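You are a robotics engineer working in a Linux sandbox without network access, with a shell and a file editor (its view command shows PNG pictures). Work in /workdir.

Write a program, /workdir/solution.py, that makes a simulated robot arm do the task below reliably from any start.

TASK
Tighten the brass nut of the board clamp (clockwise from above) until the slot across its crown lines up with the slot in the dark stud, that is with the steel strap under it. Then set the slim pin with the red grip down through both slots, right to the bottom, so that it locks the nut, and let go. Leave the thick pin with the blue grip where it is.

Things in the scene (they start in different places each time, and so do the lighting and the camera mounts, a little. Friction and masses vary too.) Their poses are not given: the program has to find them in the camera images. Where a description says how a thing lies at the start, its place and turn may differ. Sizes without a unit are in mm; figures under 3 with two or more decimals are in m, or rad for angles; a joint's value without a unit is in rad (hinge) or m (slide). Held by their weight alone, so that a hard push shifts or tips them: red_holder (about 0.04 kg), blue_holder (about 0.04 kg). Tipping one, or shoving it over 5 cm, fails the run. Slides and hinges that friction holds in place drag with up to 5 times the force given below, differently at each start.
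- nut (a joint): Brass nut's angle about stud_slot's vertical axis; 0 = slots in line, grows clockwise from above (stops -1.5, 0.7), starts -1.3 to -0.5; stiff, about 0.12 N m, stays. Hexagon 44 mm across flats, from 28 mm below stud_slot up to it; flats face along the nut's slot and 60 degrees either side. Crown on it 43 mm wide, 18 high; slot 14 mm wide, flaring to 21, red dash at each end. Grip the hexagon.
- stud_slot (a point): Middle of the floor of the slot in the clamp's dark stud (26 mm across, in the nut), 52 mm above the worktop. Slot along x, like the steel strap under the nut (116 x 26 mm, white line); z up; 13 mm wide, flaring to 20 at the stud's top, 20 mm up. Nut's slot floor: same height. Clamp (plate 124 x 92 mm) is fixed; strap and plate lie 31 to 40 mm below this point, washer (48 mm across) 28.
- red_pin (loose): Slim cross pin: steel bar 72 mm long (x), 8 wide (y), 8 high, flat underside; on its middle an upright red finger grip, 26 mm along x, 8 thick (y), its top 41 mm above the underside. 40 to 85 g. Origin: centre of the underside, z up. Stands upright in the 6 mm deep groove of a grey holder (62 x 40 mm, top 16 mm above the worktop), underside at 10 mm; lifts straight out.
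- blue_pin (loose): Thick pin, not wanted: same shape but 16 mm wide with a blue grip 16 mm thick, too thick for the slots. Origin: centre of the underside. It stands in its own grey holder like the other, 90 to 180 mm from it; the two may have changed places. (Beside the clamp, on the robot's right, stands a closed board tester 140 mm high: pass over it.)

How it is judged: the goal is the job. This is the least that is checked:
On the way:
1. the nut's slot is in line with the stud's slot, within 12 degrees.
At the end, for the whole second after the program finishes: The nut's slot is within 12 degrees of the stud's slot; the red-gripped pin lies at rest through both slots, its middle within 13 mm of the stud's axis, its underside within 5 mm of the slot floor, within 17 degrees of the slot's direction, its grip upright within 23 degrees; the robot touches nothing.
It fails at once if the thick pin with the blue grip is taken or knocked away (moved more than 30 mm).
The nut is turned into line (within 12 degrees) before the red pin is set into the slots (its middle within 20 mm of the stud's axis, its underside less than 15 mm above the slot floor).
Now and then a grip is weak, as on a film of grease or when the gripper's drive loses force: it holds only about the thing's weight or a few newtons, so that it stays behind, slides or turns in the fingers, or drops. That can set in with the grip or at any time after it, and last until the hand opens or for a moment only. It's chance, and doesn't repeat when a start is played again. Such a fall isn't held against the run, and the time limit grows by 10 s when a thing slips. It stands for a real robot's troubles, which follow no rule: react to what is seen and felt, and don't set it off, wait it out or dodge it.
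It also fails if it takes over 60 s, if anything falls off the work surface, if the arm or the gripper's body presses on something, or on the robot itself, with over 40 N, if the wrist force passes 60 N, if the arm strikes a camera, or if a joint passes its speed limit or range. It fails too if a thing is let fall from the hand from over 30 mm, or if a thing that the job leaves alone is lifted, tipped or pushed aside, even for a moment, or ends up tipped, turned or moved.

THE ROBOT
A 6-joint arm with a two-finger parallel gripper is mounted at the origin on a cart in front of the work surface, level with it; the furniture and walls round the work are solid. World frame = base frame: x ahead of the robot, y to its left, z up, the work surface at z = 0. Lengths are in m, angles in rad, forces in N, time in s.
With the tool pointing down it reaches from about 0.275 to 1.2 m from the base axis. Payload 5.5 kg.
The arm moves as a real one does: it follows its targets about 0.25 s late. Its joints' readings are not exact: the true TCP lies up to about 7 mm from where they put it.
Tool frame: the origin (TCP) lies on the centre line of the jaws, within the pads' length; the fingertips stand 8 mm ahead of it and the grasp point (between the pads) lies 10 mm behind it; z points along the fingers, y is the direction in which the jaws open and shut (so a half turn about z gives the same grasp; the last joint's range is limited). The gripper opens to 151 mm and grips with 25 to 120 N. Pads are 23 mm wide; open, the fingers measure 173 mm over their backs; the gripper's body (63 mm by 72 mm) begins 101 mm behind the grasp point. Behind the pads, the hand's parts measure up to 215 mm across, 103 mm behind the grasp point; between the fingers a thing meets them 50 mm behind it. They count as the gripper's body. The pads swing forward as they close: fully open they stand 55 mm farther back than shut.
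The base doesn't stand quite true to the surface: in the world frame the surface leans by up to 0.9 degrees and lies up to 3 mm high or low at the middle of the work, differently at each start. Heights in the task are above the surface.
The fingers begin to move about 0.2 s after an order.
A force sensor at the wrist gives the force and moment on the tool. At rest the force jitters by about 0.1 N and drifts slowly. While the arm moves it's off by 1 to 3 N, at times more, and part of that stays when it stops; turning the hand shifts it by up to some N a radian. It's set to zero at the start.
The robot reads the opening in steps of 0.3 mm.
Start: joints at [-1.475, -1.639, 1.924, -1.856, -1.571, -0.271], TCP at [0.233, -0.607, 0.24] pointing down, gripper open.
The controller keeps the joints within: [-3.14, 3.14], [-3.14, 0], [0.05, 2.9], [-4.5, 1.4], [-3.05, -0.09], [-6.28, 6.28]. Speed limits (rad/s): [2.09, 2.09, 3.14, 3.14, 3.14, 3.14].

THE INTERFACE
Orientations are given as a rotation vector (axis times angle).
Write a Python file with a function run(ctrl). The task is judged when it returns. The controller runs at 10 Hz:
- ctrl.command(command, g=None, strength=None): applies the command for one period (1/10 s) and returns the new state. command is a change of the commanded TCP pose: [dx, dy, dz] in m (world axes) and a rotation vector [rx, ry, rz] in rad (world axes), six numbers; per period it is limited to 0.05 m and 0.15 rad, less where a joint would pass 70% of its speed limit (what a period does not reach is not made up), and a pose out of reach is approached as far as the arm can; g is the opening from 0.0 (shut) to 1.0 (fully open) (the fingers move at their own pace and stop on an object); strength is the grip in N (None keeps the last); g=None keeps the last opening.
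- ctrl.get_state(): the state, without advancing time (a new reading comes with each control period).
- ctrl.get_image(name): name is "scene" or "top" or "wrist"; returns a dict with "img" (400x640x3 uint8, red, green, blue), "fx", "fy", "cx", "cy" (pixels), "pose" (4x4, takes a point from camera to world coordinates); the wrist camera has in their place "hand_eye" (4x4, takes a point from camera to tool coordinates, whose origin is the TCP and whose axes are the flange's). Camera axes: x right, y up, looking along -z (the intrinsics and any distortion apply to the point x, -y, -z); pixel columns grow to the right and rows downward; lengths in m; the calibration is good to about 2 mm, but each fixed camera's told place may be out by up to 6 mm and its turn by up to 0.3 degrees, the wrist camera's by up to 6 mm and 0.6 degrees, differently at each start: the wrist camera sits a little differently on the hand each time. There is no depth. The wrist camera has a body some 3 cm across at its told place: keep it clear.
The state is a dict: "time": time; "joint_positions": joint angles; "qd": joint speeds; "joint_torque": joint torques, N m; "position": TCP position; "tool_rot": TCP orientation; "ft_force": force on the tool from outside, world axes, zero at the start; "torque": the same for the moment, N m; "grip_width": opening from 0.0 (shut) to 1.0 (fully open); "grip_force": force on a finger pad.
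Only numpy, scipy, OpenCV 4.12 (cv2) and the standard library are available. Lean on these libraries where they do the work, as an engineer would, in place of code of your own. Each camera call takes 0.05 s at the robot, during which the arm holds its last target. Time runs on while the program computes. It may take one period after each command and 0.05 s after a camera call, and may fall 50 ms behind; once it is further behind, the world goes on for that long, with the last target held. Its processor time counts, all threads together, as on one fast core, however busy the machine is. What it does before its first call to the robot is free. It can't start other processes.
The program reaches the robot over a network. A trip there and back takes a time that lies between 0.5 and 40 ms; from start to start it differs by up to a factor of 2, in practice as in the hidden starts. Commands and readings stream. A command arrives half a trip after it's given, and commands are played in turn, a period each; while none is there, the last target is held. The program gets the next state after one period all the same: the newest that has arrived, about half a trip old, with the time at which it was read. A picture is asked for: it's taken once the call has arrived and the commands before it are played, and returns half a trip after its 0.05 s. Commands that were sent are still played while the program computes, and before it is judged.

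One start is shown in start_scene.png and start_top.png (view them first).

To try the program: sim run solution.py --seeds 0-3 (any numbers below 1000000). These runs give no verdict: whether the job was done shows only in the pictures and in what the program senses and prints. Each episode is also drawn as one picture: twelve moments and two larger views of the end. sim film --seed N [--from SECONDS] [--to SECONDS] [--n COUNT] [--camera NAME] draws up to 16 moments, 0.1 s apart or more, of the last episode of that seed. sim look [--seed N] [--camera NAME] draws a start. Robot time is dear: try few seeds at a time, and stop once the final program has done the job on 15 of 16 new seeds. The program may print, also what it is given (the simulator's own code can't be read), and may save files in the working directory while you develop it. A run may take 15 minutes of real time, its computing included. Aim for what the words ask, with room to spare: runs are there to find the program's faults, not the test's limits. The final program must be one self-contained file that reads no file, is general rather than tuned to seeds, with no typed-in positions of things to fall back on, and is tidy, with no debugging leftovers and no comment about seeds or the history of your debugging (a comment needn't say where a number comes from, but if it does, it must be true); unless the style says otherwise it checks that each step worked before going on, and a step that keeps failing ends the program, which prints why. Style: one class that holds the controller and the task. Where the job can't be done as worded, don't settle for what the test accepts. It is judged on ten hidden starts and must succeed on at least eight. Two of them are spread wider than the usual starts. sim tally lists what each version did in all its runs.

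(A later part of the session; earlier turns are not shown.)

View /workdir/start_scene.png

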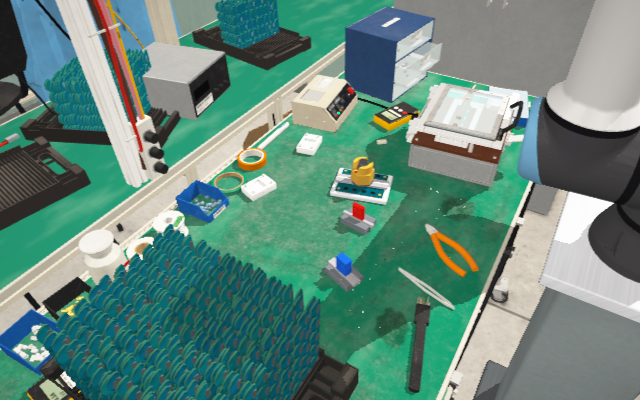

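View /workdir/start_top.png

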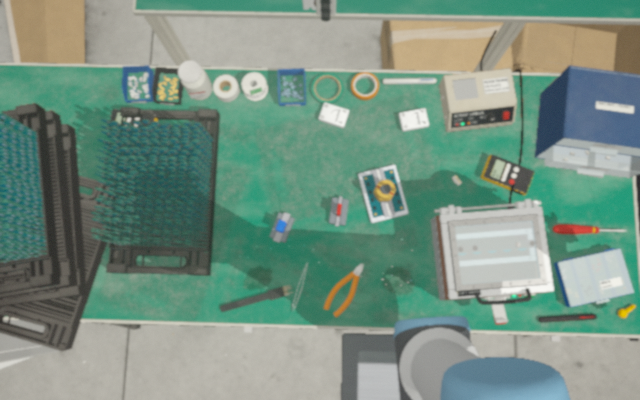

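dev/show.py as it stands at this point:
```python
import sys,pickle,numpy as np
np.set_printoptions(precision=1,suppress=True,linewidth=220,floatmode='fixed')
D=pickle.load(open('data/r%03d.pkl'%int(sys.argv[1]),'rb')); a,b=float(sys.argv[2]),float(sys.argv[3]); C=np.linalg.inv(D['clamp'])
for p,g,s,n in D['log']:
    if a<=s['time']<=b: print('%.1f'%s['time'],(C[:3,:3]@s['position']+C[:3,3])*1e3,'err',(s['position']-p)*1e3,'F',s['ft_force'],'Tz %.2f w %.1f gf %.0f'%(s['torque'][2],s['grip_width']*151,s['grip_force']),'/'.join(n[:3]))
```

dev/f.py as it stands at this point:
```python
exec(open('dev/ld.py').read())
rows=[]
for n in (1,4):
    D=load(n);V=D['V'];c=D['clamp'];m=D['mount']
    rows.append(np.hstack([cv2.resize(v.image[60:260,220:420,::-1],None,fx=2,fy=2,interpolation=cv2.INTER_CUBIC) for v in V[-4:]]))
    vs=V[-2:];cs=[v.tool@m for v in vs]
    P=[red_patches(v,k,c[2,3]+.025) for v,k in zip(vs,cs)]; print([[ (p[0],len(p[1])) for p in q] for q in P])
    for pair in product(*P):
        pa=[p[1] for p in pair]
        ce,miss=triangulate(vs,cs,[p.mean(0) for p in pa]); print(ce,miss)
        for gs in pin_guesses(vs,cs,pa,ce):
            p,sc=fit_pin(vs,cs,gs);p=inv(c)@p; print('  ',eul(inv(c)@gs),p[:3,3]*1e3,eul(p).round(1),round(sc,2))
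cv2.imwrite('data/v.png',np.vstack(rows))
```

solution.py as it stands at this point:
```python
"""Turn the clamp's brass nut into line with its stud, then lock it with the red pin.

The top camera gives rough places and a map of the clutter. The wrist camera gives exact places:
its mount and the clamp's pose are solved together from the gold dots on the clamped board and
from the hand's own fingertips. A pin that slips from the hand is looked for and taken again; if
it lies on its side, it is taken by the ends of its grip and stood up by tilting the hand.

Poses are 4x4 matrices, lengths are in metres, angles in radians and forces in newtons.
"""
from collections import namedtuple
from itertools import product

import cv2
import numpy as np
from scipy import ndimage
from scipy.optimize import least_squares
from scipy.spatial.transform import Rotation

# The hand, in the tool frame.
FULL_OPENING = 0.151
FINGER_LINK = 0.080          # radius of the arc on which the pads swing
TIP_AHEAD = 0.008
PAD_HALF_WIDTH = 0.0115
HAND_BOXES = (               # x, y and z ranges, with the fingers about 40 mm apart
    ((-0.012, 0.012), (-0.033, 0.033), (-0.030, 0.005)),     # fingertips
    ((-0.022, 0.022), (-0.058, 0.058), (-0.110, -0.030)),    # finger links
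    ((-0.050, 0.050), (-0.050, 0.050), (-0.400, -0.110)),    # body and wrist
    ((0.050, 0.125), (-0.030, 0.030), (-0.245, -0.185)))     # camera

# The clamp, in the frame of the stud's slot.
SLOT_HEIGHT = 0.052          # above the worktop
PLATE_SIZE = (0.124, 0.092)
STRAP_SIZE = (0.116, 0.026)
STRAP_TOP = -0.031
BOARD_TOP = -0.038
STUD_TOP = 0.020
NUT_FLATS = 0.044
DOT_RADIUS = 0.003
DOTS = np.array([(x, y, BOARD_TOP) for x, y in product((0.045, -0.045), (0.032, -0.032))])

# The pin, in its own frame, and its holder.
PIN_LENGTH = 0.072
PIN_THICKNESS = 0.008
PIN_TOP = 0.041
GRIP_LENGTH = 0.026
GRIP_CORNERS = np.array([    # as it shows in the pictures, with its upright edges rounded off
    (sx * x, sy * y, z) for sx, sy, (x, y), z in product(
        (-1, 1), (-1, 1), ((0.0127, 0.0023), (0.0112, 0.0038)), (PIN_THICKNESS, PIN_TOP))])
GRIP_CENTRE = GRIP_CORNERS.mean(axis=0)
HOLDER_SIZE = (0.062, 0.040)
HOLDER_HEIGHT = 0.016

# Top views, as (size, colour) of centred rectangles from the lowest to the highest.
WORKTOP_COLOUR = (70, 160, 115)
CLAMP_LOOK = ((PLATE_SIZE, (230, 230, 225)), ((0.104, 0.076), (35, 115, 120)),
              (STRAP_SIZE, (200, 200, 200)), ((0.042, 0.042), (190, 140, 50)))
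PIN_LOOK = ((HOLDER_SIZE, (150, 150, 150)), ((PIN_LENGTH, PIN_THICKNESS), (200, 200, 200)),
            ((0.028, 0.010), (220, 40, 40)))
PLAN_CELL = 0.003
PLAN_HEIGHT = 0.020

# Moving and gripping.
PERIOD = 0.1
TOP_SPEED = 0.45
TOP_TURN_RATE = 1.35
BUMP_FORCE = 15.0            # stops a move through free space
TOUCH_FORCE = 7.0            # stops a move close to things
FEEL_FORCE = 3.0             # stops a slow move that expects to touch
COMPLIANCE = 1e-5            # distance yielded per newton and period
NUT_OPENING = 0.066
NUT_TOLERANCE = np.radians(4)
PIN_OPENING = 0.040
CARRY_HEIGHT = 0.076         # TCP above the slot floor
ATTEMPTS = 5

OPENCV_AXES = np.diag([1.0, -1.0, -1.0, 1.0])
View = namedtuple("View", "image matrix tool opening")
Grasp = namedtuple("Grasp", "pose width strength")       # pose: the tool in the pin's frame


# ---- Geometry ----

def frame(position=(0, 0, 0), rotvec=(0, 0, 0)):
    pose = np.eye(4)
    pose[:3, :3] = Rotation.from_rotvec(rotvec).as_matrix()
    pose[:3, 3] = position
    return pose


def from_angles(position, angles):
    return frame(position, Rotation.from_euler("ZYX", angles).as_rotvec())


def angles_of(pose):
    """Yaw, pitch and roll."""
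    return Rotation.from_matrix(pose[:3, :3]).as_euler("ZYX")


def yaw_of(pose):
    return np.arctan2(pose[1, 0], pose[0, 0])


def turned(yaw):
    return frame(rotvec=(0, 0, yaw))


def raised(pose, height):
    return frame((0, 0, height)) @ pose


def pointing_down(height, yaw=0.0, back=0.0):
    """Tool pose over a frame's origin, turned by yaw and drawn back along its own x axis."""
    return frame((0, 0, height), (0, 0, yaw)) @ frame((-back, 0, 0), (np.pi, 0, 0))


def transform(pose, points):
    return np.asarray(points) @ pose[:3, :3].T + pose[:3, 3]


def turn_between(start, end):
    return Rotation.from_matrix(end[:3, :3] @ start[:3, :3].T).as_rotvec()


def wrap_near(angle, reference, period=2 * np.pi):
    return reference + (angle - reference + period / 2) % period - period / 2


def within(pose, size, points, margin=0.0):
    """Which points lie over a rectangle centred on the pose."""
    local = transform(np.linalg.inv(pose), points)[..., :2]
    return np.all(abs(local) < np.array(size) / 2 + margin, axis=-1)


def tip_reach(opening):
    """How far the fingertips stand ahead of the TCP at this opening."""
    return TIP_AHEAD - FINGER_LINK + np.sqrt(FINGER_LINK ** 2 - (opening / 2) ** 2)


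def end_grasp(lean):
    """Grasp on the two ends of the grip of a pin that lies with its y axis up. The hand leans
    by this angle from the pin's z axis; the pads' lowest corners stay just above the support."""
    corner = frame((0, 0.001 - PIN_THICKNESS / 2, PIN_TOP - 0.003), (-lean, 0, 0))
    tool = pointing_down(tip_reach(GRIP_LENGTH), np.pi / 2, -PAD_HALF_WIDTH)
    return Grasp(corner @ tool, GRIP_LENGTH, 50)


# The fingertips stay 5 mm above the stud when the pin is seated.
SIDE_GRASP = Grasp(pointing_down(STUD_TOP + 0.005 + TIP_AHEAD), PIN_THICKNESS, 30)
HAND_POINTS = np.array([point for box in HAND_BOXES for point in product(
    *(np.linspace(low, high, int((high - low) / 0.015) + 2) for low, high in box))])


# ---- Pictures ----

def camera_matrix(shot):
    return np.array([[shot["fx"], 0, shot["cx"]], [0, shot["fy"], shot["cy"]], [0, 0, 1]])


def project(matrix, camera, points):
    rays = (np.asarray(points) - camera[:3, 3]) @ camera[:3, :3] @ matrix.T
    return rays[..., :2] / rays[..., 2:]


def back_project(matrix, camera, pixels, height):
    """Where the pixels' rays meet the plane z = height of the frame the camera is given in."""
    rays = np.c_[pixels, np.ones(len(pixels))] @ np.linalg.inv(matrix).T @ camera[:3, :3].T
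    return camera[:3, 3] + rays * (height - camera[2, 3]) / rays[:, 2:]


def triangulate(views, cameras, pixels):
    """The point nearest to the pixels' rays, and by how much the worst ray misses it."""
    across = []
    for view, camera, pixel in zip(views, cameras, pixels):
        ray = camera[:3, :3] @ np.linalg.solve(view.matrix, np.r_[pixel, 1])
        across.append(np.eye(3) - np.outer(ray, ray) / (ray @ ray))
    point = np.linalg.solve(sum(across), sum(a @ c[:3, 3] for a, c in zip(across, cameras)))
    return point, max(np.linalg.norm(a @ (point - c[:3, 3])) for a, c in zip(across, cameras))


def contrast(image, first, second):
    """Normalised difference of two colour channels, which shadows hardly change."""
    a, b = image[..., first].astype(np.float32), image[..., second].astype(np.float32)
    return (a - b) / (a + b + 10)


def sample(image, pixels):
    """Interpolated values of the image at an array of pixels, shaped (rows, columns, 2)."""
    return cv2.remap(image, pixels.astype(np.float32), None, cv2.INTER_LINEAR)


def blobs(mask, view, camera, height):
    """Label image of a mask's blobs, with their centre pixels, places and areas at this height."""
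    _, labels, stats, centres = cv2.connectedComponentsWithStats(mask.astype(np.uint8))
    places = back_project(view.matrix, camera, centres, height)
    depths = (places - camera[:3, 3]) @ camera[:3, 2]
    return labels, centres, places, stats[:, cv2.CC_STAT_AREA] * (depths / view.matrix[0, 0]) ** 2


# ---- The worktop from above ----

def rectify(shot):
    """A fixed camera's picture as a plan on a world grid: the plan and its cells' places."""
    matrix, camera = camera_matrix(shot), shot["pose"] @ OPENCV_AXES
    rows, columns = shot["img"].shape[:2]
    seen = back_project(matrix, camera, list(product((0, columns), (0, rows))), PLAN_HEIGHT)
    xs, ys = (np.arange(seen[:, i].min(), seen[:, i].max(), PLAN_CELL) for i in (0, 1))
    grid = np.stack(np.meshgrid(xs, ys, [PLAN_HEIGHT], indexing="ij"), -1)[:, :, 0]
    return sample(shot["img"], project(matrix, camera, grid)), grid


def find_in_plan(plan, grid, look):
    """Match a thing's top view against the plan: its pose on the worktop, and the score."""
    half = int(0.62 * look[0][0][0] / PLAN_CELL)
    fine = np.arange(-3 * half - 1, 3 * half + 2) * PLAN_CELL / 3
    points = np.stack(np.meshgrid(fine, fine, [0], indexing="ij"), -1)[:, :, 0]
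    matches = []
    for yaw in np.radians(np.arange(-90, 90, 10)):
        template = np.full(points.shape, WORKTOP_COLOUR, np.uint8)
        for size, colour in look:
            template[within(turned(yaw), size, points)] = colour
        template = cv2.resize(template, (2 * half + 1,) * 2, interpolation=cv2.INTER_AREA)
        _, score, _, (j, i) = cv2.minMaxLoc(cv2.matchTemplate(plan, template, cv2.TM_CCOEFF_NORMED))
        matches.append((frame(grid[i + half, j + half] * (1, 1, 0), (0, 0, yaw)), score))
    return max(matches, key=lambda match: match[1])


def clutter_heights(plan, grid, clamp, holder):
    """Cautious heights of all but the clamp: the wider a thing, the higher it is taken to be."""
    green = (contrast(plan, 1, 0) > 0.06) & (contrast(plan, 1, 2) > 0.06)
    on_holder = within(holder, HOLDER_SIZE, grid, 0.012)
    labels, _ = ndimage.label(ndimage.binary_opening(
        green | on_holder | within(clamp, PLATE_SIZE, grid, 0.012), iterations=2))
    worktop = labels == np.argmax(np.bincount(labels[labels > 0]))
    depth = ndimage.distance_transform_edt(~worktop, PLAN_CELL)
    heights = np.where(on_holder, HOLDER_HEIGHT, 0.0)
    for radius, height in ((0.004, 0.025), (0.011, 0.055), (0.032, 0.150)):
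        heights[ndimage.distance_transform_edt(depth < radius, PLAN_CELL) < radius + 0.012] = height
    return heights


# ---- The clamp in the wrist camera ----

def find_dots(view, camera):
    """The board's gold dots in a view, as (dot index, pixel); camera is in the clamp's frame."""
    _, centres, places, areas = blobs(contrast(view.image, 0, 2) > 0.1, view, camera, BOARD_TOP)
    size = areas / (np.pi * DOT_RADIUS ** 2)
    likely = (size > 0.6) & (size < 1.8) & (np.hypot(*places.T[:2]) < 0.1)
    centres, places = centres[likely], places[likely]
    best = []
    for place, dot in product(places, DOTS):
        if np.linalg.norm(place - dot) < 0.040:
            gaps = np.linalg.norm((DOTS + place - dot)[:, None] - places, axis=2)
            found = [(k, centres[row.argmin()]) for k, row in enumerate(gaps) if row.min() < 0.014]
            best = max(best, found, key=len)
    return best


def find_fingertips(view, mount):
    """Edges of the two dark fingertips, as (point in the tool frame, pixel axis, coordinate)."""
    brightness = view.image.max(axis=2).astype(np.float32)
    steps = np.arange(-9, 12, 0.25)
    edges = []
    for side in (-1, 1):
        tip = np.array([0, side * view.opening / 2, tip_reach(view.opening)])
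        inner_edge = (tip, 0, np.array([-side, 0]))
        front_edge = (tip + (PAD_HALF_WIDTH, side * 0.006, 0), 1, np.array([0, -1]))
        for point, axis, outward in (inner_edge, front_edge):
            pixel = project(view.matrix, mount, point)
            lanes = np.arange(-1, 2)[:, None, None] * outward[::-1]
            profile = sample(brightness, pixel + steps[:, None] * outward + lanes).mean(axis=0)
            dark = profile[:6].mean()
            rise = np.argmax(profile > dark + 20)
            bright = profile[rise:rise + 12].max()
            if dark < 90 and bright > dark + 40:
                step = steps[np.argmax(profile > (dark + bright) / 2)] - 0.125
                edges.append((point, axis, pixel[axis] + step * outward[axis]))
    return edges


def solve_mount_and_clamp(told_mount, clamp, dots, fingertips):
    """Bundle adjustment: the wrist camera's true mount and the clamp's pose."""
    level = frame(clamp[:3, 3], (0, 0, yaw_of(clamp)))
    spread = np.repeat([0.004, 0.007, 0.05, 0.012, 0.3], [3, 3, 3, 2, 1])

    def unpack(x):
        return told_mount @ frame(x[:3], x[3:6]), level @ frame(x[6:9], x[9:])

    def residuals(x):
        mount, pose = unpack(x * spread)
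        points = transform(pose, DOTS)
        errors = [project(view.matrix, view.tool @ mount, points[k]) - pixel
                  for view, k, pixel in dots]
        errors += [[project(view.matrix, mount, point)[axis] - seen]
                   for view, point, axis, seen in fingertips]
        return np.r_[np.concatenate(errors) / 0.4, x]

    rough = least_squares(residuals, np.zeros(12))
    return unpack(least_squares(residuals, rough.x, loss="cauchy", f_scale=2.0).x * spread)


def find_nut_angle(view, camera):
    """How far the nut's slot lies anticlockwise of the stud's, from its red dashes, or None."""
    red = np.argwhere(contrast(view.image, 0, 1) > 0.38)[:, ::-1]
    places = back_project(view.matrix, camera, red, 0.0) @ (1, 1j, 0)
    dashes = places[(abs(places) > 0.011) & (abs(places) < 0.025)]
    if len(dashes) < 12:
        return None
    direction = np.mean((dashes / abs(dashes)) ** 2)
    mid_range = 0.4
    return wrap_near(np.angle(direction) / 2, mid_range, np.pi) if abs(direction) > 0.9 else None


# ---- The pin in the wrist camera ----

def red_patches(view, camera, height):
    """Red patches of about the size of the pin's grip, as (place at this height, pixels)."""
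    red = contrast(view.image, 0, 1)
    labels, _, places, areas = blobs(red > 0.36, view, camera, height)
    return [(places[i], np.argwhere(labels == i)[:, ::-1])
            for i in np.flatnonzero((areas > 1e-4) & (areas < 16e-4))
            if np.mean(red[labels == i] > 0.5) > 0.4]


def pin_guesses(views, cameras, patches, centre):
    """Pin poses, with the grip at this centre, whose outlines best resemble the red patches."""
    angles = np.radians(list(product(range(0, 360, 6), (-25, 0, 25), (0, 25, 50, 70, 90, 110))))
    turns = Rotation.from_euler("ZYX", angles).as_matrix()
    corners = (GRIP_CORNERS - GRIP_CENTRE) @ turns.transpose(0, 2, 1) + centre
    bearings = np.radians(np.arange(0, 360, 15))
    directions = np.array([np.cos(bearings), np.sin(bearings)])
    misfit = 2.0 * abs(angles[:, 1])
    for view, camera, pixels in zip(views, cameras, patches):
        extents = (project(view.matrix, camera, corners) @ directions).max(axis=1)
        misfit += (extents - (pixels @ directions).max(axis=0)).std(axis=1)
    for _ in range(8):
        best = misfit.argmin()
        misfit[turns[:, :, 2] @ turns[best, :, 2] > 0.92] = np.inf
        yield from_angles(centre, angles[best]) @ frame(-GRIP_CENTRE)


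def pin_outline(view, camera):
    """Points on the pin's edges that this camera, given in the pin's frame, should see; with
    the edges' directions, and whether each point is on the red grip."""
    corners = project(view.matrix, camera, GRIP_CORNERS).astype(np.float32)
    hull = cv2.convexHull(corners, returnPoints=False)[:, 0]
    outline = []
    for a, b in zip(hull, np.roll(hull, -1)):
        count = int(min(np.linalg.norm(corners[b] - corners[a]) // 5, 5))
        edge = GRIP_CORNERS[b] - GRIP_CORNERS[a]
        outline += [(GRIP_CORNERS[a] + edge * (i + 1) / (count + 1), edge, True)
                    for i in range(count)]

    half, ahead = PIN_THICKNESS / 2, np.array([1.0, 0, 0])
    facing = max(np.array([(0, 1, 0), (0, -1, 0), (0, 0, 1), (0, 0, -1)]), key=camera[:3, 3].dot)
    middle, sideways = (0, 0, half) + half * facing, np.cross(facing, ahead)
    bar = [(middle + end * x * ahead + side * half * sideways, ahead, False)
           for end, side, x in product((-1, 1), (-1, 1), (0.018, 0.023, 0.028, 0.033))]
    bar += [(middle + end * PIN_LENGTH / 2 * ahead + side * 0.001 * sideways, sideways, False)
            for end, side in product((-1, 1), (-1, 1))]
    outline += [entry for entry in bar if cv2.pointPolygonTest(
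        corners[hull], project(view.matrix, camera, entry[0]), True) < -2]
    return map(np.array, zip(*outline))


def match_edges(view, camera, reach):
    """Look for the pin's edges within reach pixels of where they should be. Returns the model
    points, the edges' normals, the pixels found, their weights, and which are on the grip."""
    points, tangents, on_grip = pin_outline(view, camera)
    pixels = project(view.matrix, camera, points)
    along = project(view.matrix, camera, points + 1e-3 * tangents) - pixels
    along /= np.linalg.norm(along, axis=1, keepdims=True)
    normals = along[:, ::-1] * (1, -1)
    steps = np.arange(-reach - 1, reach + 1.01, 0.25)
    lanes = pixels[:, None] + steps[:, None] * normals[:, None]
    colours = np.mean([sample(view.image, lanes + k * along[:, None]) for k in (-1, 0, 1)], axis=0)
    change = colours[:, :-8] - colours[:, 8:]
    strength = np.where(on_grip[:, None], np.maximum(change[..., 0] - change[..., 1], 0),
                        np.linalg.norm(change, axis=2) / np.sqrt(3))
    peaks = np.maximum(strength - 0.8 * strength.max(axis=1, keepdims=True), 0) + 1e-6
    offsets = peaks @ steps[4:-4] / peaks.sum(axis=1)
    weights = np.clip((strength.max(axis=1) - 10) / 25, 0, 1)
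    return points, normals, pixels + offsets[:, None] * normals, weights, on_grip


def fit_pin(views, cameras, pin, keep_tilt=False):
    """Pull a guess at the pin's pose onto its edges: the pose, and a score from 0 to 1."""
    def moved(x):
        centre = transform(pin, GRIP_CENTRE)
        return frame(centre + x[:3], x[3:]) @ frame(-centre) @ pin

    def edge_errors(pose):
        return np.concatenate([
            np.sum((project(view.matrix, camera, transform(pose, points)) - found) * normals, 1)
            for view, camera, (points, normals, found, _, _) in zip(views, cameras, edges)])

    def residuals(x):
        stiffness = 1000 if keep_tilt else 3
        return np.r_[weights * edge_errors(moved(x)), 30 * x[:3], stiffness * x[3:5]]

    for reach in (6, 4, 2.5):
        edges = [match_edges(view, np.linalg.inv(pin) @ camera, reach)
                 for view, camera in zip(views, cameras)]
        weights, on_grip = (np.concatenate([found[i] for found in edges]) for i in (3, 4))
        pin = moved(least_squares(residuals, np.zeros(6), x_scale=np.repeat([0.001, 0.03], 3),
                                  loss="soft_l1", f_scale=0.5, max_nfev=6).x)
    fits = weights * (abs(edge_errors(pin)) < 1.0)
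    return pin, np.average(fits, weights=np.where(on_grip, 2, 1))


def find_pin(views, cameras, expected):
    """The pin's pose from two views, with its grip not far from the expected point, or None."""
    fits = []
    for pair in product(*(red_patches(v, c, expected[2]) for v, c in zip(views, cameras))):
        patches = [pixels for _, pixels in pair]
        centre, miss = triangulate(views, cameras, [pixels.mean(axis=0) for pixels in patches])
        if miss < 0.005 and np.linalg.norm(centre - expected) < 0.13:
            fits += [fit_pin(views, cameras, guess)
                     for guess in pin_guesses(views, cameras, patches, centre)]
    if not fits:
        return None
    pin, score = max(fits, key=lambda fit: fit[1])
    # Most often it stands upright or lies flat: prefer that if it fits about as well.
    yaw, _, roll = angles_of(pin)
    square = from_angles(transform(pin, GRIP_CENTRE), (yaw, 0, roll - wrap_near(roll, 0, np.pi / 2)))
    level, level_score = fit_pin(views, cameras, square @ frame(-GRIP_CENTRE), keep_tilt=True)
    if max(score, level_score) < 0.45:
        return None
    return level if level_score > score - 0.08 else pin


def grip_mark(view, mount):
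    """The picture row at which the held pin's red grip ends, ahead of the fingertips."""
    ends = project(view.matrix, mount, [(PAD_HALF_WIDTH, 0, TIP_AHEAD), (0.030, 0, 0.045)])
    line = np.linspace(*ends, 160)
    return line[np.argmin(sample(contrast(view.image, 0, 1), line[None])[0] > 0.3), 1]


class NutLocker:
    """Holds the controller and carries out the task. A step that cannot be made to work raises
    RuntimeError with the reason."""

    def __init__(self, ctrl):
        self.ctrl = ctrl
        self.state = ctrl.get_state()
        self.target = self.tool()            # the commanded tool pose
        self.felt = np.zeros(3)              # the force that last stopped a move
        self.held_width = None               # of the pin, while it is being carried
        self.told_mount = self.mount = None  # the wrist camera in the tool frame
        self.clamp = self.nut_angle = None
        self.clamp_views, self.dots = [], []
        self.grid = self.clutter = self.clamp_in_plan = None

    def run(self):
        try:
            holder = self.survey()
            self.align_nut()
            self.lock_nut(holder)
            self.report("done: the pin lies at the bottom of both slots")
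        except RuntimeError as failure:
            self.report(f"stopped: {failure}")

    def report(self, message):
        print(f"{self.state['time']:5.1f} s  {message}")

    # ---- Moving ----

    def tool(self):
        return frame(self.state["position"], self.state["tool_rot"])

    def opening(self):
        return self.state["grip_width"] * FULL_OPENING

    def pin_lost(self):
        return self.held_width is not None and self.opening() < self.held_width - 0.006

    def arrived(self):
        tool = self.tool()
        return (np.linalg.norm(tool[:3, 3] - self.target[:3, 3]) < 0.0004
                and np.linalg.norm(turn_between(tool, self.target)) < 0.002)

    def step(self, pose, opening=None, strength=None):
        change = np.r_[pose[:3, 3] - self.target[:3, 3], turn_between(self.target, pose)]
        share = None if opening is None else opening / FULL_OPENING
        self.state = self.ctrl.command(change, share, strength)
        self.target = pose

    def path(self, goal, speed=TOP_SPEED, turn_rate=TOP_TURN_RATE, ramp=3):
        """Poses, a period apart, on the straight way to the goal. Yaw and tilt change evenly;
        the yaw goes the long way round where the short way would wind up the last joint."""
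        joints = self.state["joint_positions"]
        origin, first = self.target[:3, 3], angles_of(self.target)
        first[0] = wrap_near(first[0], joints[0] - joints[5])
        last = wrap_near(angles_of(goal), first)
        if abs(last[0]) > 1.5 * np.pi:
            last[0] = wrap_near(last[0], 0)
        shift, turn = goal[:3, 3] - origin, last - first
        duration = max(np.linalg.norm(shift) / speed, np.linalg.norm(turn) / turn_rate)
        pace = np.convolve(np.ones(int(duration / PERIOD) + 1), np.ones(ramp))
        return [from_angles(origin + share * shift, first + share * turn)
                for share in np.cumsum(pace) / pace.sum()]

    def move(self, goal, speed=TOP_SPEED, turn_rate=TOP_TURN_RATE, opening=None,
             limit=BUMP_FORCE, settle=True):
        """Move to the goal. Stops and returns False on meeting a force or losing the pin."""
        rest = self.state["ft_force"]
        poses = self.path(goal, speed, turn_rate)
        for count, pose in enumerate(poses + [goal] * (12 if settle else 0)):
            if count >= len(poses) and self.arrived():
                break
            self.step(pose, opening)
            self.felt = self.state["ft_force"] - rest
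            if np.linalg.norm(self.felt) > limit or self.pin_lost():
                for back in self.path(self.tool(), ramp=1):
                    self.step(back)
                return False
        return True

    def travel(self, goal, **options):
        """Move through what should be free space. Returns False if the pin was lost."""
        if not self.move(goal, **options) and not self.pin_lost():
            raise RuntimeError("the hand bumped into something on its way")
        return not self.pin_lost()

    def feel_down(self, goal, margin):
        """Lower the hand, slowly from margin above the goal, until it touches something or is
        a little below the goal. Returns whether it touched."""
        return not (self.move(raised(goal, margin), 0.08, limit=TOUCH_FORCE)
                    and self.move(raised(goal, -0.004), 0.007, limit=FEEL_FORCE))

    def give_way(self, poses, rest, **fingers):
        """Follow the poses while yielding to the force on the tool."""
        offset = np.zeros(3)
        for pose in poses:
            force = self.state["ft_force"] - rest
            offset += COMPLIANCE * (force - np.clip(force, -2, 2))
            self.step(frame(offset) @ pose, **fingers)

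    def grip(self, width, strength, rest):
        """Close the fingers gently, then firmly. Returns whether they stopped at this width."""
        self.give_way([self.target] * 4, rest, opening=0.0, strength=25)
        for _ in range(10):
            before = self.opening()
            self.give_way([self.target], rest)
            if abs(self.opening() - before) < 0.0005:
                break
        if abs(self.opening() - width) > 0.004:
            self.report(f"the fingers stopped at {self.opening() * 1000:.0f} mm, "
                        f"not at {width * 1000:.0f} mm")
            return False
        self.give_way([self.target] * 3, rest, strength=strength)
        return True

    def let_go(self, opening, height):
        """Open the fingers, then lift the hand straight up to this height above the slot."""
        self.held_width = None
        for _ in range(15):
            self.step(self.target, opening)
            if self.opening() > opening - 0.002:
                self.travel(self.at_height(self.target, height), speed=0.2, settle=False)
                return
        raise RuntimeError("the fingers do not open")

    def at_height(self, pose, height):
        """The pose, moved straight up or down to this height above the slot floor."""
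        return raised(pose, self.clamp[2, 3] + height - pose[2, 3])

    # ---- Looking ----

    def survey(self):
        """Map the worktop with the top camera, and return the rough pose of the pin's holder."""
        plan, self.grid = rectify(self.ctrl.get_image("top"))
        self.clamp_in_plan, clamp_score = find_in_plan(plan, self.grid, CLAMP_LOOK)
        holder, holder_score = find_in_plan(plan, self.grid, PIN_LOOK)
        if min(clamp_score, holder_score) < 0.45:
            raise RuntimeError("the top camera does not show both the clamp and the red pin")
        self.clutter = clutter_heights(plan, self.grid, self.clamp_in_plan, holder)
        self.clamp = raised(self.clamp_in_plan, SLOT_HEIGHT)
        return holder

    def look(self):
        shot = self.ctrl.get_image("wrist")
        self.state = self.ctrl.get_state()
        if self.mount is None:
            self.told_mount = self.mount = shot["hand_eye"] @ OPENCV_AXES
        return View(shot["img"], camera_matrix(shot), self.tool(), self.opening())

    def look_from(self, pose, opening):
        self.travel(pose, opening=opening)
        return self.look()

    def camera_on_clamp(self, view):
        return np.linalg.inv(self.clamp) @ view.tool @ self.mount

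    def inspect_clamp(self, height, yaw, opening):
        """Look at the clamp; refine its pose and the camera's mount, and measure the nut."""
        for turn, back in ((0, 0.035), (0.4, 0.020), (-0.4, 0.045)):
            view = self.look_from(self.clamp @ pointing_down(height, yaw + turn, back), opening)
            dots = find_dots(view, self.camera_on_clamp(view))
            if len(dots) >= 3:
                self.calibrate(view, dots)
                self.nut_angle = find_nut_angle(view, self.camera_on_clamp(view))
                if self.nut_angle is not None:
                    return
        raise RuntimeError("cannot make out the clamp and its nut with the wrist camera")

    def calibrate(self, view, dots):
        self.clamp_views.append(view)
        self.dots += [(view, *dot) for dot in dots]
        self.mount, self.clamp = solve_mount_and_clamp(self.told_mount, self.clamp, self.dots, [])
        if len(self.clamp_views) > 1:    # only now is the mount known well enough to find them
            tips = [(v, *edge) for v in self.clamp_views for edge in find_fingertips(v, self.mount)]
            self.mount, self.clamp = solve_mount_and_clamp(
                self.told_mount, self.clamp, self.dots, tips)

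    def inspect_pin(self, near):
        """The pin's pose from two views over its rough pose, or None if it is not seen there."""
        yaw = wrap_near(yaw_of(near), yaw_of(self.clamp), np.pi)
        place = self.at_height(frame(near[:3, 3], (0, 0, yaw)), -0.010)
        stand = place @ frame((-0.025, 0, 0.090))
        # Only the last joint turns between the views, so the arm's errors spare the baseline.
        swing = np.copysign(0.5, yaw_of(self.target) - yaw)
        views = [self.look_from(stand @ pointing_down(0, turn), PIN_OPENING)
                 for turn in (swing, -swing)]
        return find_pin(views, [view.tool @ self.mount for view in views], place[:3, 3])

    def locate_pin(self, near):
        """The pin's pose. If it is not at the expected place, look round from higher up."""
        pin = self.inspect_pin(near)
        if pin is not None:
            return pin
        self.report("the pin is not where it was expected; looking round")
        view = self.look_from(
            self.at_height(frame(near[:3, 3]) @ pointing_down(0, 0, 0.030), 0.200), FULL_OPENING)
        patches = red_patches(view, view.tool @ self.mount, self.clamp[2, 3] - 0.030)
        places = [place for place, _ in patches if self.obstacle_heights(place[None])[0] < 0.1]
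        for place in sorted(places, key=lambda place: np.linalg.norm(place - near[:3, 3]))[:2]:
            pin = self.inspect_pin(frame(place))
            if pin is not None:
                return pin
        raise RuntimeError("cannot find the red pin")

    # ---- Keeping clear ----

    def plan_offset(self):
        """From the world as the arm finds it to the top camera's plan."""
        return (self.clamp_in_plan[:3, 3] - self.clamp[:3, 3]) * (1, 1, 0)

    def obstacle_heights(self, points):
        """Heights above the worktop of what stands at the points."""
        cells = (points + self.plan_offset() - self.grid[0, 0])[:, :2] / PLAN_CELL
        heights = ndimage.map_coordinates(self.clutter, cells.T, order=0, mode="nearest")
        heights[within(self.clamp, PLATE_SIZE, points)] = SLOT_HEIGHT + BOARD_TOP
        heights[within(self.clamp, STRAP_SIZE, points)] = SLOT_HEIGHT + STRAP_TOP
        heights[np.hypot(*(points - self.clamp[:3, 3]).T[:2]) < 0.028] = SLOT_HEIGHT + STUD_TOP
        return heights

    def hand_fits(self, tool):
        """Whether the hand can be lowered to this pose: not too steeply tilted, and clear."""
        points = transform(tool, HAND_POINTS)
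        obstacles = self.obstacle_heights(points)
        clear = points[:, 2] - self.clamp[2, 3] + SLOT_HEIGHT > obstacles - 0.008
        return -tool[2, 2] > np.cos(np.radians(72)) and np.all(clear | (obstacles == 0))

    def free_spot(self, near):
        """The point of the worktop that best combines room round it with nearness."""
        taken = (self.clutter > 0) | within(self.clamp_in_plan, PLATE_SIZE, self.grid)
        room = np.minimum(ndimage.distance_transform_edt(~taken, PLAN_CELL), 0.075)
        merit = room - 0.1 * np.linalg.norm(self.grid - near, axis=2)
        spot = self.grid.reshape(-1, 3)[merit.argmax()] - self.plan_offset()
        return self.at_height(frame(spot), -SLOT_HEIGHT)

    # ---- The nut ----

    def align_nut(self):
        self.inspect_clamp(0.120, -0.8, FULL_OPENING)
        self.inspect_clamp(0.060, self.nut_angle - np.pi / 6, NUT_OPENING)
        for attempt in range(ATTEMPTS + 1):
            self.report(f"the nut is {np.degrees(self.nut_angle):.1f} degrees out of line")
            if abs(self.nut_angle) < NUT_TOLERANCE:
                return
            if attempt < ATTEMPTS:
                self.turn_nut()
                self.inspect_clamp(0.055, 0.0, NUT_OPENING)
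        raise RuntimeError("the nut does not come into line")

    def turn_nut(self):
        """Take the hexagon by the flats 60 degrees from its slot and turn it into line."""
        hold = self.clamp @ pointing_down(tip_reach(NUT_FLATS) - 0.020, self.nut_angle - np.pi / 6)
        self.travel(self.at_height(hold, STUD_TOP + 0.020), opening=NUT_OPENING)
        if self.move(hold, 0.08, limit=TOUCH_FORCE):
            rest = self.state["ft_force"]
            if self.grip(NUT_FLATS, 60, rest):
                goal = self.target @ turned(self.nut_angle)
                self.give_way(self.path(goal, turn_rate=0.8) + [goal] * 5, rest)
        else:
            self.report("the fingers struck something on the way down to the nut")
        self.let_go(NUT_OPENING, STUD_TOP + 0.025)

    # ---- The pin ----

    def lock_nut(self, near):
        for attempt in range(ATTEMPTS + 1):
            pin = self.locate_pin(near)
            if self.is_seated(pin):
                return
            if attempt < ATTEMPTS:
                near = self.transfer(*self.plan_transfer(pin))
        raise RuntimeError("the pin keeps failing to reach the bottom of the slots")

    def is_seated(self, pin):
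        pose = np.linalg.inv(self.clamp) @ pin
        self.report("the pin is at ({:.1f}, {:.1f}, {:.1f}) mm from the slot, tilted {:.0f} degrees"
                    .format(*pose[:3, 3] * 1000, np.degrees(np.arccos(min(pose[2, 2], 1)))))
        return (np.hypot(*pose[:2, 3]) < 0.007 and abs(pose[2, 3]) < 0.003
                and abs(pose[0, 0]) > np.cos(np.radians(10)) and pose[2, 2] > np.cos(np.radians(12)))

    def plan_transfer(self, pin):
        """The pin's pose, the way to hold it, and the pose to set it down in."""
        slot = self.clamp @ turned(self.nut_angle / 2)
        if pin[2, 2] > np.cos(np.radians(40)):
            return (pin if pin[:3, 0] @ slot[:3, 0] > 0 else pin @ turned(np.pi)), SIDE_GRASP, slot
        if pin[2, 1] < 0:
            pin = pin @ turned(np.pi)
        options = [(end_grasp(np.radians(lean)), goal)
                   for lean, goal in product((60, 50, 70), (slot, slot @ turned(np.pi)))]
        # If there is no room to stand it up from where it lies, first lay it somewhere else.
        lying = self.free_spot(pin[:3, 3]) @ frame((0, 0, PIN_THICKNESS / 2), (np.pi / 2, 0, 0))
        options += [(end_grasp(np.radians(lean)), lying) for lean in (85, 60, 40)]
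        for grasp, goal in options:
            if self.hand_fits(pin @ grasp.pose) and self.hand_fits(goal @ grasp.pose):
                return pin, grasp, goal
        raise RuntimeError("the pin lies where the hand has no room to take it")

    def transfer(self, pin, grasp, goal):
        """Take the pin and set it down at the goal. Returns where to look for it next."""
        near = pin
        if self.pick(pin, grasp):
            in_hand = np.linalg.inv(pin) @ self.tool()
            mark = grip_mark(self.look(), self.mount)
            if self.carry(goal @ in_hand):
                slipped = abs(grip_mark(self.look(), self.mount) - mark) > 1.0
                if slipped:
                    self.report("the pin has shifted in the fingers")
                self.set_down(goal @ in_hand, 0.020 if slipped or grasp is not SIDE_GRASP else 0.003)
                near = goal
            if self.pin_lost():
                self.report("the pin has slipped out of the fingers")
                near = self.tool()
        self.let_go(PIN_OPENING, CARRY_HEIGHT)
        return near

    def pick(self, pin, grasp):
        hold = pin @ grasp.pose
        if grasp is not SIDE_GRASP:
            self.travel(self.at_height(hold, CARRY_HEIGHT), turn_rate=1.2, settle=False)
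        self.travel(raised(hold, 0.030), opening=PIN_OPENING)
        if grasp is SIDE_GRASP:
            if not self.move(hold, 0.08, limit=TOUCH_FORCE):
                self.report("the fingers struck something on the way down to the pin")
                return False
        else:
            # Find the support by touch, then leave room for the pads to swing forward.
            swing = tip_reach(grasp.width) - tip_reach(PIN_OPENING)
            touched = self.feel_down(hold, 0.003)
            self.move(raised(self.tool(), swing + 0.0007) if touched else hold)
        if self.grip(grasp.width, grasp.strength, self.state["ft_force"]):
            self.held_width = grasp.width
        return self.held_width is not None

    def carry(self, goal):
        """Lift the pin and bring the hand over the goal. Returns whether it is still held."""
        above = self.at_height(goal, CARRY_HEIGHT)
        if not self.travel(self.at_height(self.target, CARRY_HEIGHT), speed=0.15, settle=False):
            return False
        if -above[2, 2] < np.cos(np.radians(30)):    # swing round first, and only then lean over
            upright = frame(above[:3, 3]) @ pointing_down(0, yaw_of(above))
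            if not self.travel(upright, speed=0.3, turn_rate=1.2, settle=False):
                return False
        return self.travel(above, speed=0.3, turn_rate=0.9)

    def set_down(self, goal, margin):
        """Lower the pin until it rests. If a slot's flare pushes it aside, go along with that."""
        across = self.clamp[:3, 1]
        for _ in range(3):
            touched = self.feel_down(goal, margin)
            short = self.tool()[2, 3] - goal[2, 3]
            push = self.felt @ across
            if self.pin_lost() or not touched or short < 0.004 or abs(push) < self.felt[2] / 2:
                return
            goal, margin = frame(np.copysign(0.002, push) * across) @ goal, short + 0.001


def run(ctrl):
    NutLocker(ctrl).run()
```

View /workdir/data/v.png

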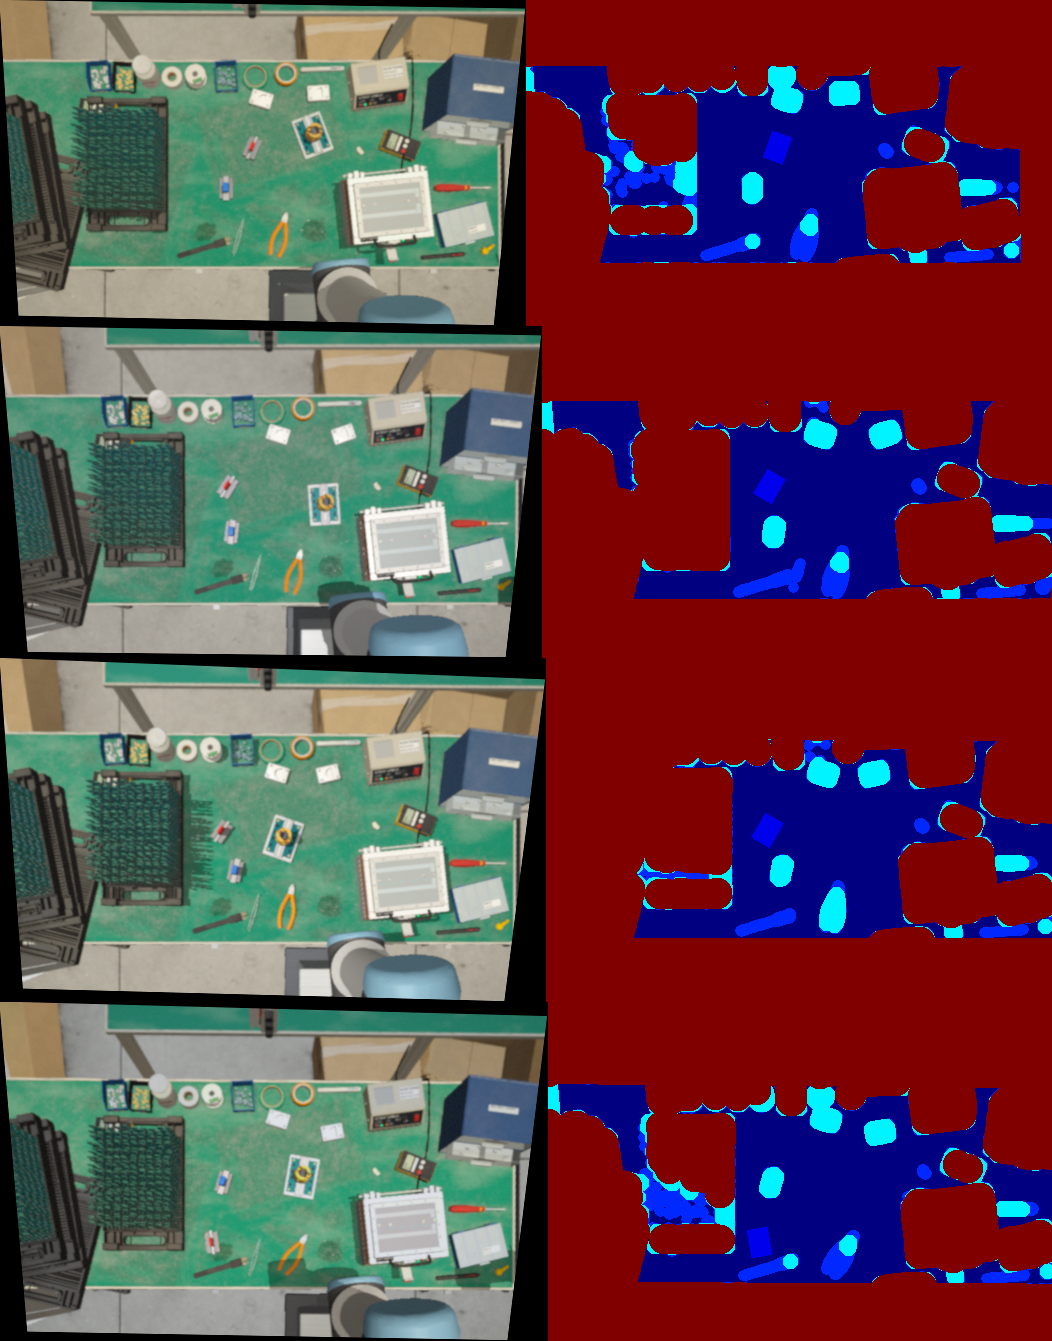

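```bash
cd /workdir; python3 - <<'E'
s=open('solution.py').read()
s=s.replace('''    labels, _ = ndimage.label(ndimage.binary_opening(
        green | on_holder | within(clamp, PLATE_SIZE, grid, 0.012), iterations=2))
''','''    free = green | on_holder | within(clamp, PLATE_SIZE, grid, 0.012)
    labels, _ = ndimage.label(ndimage.binary_opening(free, np.ones((7, 7))))
''')
open('solution.py','w').write(s)
E
cat > dev/drop.py <<'E'
import sys; sys.path.insert(0,'/workdir'); sys.path.insert(0,'/workdir/dev')
import numpy as np, solution as S, rec
class Dropper(S.NutLocker):
    n=0; at=None
    def step(s,pose,opening=None,strength=None):
        if s.held_width is not None and s.n<4:
            if s.at is None:
                s.d0=np.hypot(*(s.tool()-s.clamp)[:2,3]); lo,hi=eval(open('/workdir/dev/at.txt').read())
                s.at=lo+(hi-lo)*((s.d0*1e4)%1); print('drop at',s.at,s.d0)
            if s.n or np.hypot(*(s.target-s.clamp)[:2,3])<s.at*s.d0:
                s.n+=1; opening=0.016 if s.n<2 else 0.0
        return super().step(pose,opening,strength)
    def plan_transfer(s,pin):
        p,g,goal=super().plan_transfer(pin); C=np.linalg.inv(s.clamp)
        print('   pin',np.degrees(S.angles_of(C@p)).round(),'grasp',np.degrees(S.angles_of(g.pose)).round(),'goal',((C@goal)[:3,3]*1e3).round(),np.degrees(S.angles_of(C@goal)).round())
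        return p,g,goal
def run(ctrl): rec.run(ctrl,Dropper)
E
echo "(0.6,0.8)" > dev/at.txt; sim run dev/drop.py --seeds 3
```

```text
seed 3: ran (39.57 s, 1.57 s of it while the program computed)
  peaks (forces smoothed over 0.04 s; joint_speed as a share of its limit): {'wrist_N': 21.78, 'joint_speed': 0.48}
  printed:
      5.6 s  the nut is 29.6 degrees out of line
     12.5 s  the nut is 0.0 degrees out of line
     16.1 s  the pin is at (70.9, 289.0, -42.8) mm from the slot, tilted 1 degrees
       pin [-36.   1.  -1.] grasp [  0.   0. 180.] goal [0. 0. 0.] [0. 0. 0.]
    drop at 0.7004689947989391 0.2979502344973995
     21.5 s  the pin has slipped out of the fingers
     25.4 s  the pin is at (49.2, 161.3, -53.8) mm from the slot, tilted 1 degrees
       pin [-16.   1.  -0.] grasp [  0.   0. 180.] goal [0. 0. 0.] [0. 0. 0.]
     38.1 s  the pin is at (0.3, -0.4, -0.5) mm from the slot, tilted 1 degrees
     38.1 s  done: the pin lies at the bottom of both slots
    rec 5 mount mm [-2.7 -1.4  4.6] clamp [0.5321 0.0898 0.0525] [ 0.001 -0.022  0.063]
seed 3 drawn, picture: /workdir/pics/film_8_3.png
1 run
```

```bash
cd /workdir; echo "(0.4,0.9)" > dev/at.txt; sim run dev/drop.py --seeds 5-6
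```

```text
seed 5: ran (45.62 s, 1.54 s of it while the program computed)
  peaks (forces smoothed over 0.04 s; joint_speed as a share of its limit): {'wrist_N': 20.49, 'joint_speed': 0.47}
  printed:
      6.2 s  the nut is 61.7 degrees out of line
     13.8 s  the nut is 0.2 degrees out of line
     17.5 s  the pin is at (-245.3, 233.1, -40.3) mm from the slot, tilted 1 degrees
       pin [18.  0. -0.] grasp [  0.   0. 180.] goal [ 0. -0.  0.] [ 0.  0. -0.]
    drop at 0.6654316064786144 0.3384530863212957
     23.1 s  the pin has slipped out of the fingers
     27.0 s  the pin is not where it was expected; looking round
     31.6 s  the pin is at (-118.8, 114.2, -53.0) mm from the slot, tilted 1 degrees
       pin [ 8.  0. -0.] grasp [  0.   0. 180.] goal [ 0. -0.  0.] [ 0.  0. -0.]
     44.1 s  the pin is at (0.2, 0.2, 0.4) mm from the slot, tilted 2 degrees
     44.1 s  done: the pin lies at the bottom of both slots
    rec 6 mount mm [-4.9 -1.8 -0.9] clamp [0.5707 0.1565 0.0545] [ 0.008 -0.006 -0.175]
seed 6: ran (41.26 s, 1.56 s of it while the program computed)
  peaks (forces smoothed over 0.04 s; joint_speed as a share of its limit): {'wrist_N': 20.58, 'joint_speed': 0.51}
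  printed:
      6.2 s  the nut is 68.7 degrees out of line
     14.0 s  the nut is 0.3 degrees out of line
     17.7 s  the pin is at (-173.1, 270.1, -41.3) mm from the slot, tilted 0 degrees
       pin [-6.  0. -0.] grasp [  0.   0. 180.] goal [0. 0. 0.] [0. 0. 0.]
    drop at 0.7088656423467455 0.32086177312846936
     23.2 s  the pin has slipped out of the fingers
     27.1 s  the pin is at (-82.6, 146.5, -55.3) mm from the slot, tilted 0 degrees
       pin [ 6.  0. -0.] grasp [  0.   0. 180.] goal [0. 0. 0.] [0. 0. 0.]
     39.8 s  the pin is at (0.9, 0.0, 0.2) mm from the slot, tilted 0 degrees
     39.8 s  done: the pin lies at the bottom of both slots
    rec 7 mount mm [-3.1 -2.8  6.6] clamp [0.5236 0.151  0.0578] [ 0.001 -0.002 -0.101]
seed 5 drawn, picture: /workdir/pics/film_10_5.png
seed 6 drawn, picture: /workdir/pics/film_10_6.png
2 run
```

```bash
cd /workdir; python3 dev/show.py 6 22.3 24.2; cat > dev/f.py <<'E'
exec(open('dev/ld.py').read())
D=load(6);V=D['V'];c=D['clamp'];m=D['mount']
cv2.imwrite('data/v.png',np.vstack([np.hstack([v.image[:,:,::-1] for v in V[i:i+2]]) for i in (6,8)]))
E
python3 dev/f.py
```

View /workdir/data/v.png

```text
22.4 [-189.9  183.5   75.3] err [-38.6  54.3  -0.3] F [-0.1  1.0  0.2] Tz -0.00 w 5.9 gf 30 step/move/travel
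22.5 [-170.5  165.3   75.4] err [-39.4  55.7  -0.2] F [-0.5  0.3 -0.8] Tz 0.02 w 5.9 gf 30 step/move/travel
22.6 [-150.6  146.5   75.5] err [-39.7  56.4  -0.1] F [ 0.6 -2.0 -0.5] Tz 0.01 w 5.9 gf 30 step/move/travel
22.7 [-130.3  127.4   75.7] err [-39.8  56.9  -0.0] F [0.0 0.8 0.3] Tz 0.01 w 15.6 gf 0 step/move/travel
22.8 [-110.0  108.1   75.7] err [-39.9  57.1   0.0] F [ 0.8 -0.1  0.5] Tz 0.01 w 3.1 gf 0 step/move/travel
22.9 [-89.7  88.8  75.8] err [-40.0  57.2   0.0] F [-0.7 -1.3 -0.1] Tz 0.00 w 0.0 gf 0 step/move/travel
23.0 [-70.4  70.4  75.9] err [-4.2  7.1  0.1] F [ 2.1 -2.5 -1.1] Tz -0.01 w 0.0 gf 0 step/move/travel
23.1 [-63.3  63.2  75.9] err [ 21.5 -29.8   0.0] F [ 2.4 -3.7 -0.5] Tz 0.01 w 0.0 gf 0 step/move/travel
23.2 [-69.7  69.6  75.8] err [ 16.3 -22.4  -0.0] F [-1.2 -0.1 -0.2] Tz 0.01 w 0.0 gf 0 step/let_go/transfer
23.3 [-78.4  78.1  75.8] err [  9.2 -12.5  -0.0] F [-2.0  0.6 -0.4] Tz 0.00 w -0.0 gf 0 step/let_go/transfer
23.4 [-83.9  83.4  75.8] err [ 4.7 -6.3 -0.0] F [-0.5 -0.6  0.4] Tz 0.02 w 12.9 gf 0 step/let_go/transfer
23.5 [-86.9  86.2  75.8] err [ 2.3 -3.1 -0.0] F [0.1 0.2 0.4] Tz 0.00 w 29.1 gf 0 step/let_go/transfer
23.6 [-88.3  87.6  75.8] err [ 1.1 -1.4 -0.0] F [-0.4 -0.3 -0.2] Tz 0.00 w 39.9 gf 0 step/let_go/transfer
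23.7 [-89.0  88.2  75.8] err [ 0.5 -0.7  0.0] F [-0.4 -0.6 -0.5] Tz 0.01 w 39.9 gf 0 step/move/travel
23.8 [-89.4  88.5  75.8] err [ 0.2 -0.3  0.0] F [-0.0 -0.7 -0.2] Tz 0.01 w 39.9 gf 0 step/move/travel
23.9 [-89.5  88.7  75.8] err [ 0.1 -0.2 -0.0] F [-0.0 -0.9 -0.2] Tz 0.02 w 39.9 gf 0 step/move/travel
24.0 [-89.6  88.7  75.8] err [ 0.3  2.1 -0.3] F [-0.2 -0.8  0.0] Tz 0.02 w 39.9 gf 0 step/move/travel
24.1 [-89.6  88.0  75.9] err [ 0.8  6.1 -0.9] F [ 0.0 -0.7 -0.2] Tz 0.03 w 39.9 gf 0 step/move/travel
24.2 [-89.5  85.9  76.2] err [ 1.3 10.8 -1.6] F [-0.4 -0.7  0.3] Tz 0.01 w 39.9 gf 0 step/move/travel
```

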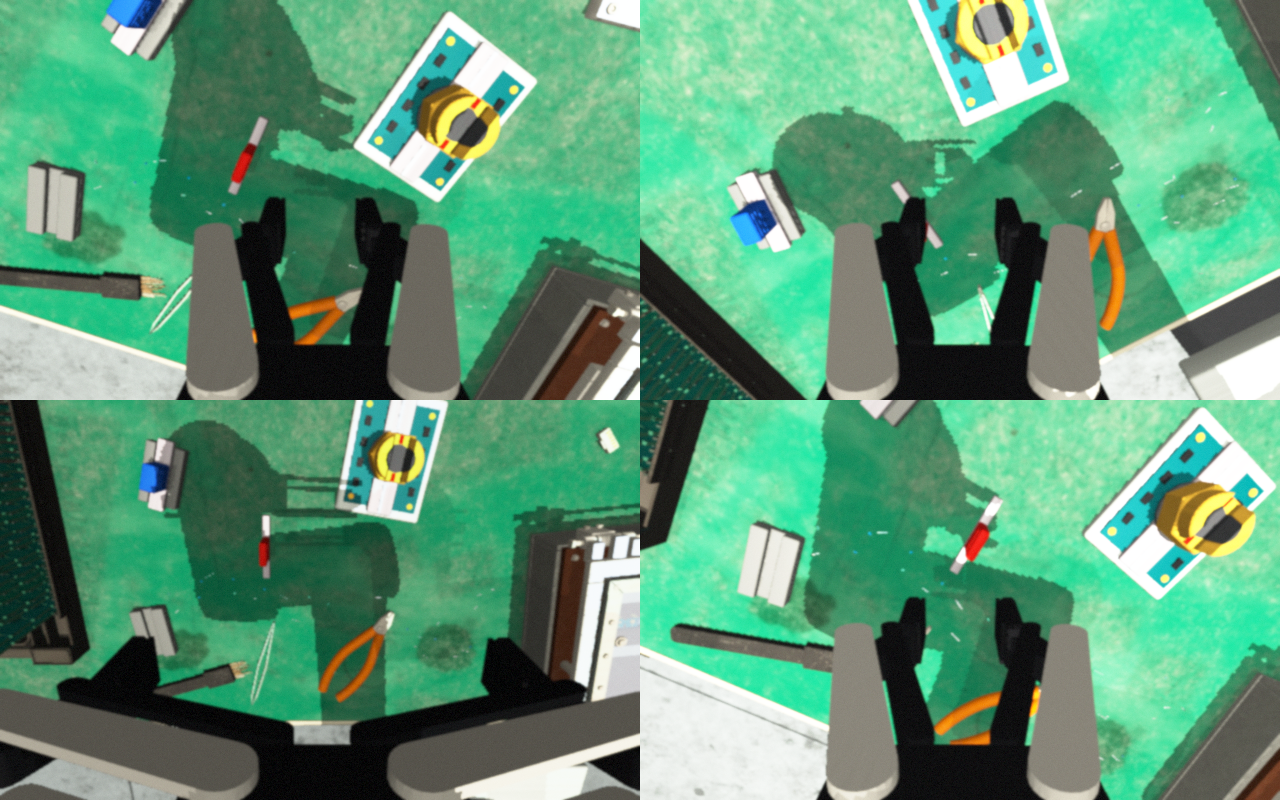

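```bash
cd /workdir; python3 - <<'E'
s=open('solution.py').read()
a=s.index('    def locate_pin(self, near):'); b=s.index('    # ---- Keeping clear')
s=s[:a]+'''    def likely_places(self, near, lost):
        """Where to look for the pin: at this rough pose, unless it was lost there; then at the
        nearest red patches that show from higher up."""
        if not lost:
            yield near
        for yaw in (0.0, 0.8):
            lookout = self.at_height(frame(near[:3, 3]) @ pointing_down(0, yaw, 0.030), 0.170)
            view = self.look_from(lookout, PIN_OPENING)
            patches = red_patches(view, view.tool @ self.mount, self.clamp[2, 3] - 0.030)
            places = [place for place, _ in patches if self.obstacle_heights(place[None])[0] < 0.1]
            places.sort(key=lambda place: np.linalg.norm(place - near[:3, 3]))
            yield from map(frame, places[:2])

    def locate_pin(self, near, lost):
        for place in self.likely_places(near, lost):
            pin = self.inspect_pin(place)
            if pin is not None:
                return pin
        raise RuntimeError("cannot find the red pin")

'''+s[b:]
s=s.replace('''    def lock_nut(self, near):
        for attempt in range(ATTEMPTS + 1):
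            pin = self.locate_pin(near)''','''    def lock_nut(self, near):
        lost = False
        for attempt in range(ATTEMPTS + 1):
            pin = self.locate_pin(near, lost)''').replace("near = self.transfer(*self.plan_transfer(pin))","near, lost = self.transfer(*self.plan_transfer(pin))")
s=s.replace('''Returns where to look for it next."""
        near = pin
''','''Returns where to look for it next, and
        whether it was lost there."""
        near, lost = pin, False
''').replace("                near = self.tool()\n","                near, lost = self.tool(), True\n").replace("        return near\n","        return near, lost\n")
open('solution.py','w').write(s)
E
cat > dev/tip.py <<'E'
import sys; sys.path.insert(0,'/workdir'); sys.path.insert(0,'/workdir/dev')
import numpy as np, solution as S, rec
from drop import Dropper
class Tipper(Dropper):
    n=9; done=False
    def carry(s,goal):
        if s.done: return super().carry(goal)
        s.done=True
        f,yaw,roll,h=eval(open('/workdir/dev/at.txt').read())[round(s.clamp[1,3],2)]
        s.travel(s.at_height(s.target,S.CARRY_HEIGHT),speed=.2,settle=False)
        p=s.target[:3,3]*f+(1-f)*goal[:3,3]
        s.travel(s.at_height(S.from_angles(p,np.radians((yaw,0,180+roll))),h))
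        s.step(s.target,0.02); s.step(s.target); s.step(s.target)
        for i in range(5): s.step(s.target,0.0)
        return False
def run(ctrl): rec.run(ctrl,Tipper)
E
echo "{0.09:(.55,20,45,.05),0.21:(.6,-30,-45,.06)}" > dev/at.txt; sim run dev/tip.py --seeds 2-3
```

```text
seed 2: ran (52.33 s, 1.64 s of it while the program computed)
  peaks (forces smoothed over 0.04 s; joint_speed as a share of its limit): {'wrist_N': 23.18, 'joint_speed': 0.5}
  printed:
      6.2 s  the nut is 50.6 degrees out of line
     13.7 s  the nut is 0.7 degrees out of line
     17.1 s  the pin is at (-41.1, 182.6, -42.2) mm from the slot, tilted 1 degrees
       pin [-16.   0.  -1.] grasp [  0.   0. 180.] goal [-0. -0.  0.] [0. 0. 0.]
     23.6 s  the pin has slipped out of the fingers
     29.2 s  the pin is at (-32.4, 104.2, -48.9) mm from the slot, tilted 91 degrees
       pin [166.  -0.  91.] grasp [ 90.  60. 180.] goal [-0. -0.  0.] [0. 0. 0.]
     50.9 s  the pin is at (0.8, 1.9, -0.8) mm from the slot, tilted 1 degrees
     50.9 s  done: the pin lies at the bottom of both slots
    rec 9 mount mm [ 3.2 -1.3  2.2] clamp [0.5476 0.2103 0.0551] [ 0.007 -0.006 -0.326]
seed 3: ran (50.06 s, 1.6 s of it while the program computed)
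  peaks (forces smoothed over 0.04 s; joint_speed as a share of its limit): {'wrist_N': 22.1, 'joint_speed': 0.64}
  printed:
      5.6 s  the nut is 29.6 degrees out of line
     12.5 s  the nut is 0.2 degrees out of line
     16.1 s  the pin is at (71.3, 288.9, -43.1) mm from the slot, tilted 1 degrees
       pin [-36.   1.  -1.] grasp [  0.   0. 180.] goal [-0. -0.  0.] [0. 0. 0.]
     22.9 s  the pin has slipped out of the fingers
     28.6 s  the pin is at (42.8, 163.4, -50.1) mm from the slot, tilted 90 degrees
       pin [17.  1. 90.] grasp [ 90.  60. 180.] goal [-0. -0.  0.] [0. 0. 0.]
     48.6 s  the pin is at (0.5, 1.0, -0.7) mm from the slot, tilted 1 degrees
     48.6 s  done: the pin lies at the bottom of both slots
    rec 8 mount mm [-2.7 -1.7  4.8] clamp [0.532  0.0898 0.0527] [ 0.001 -0.023  0.064]
seed 2 drawn, picture: /workdir/pics/film_12_2.png
seed 3 drawn, picture: /workdir/pics/film_12_3.png
2 run
```

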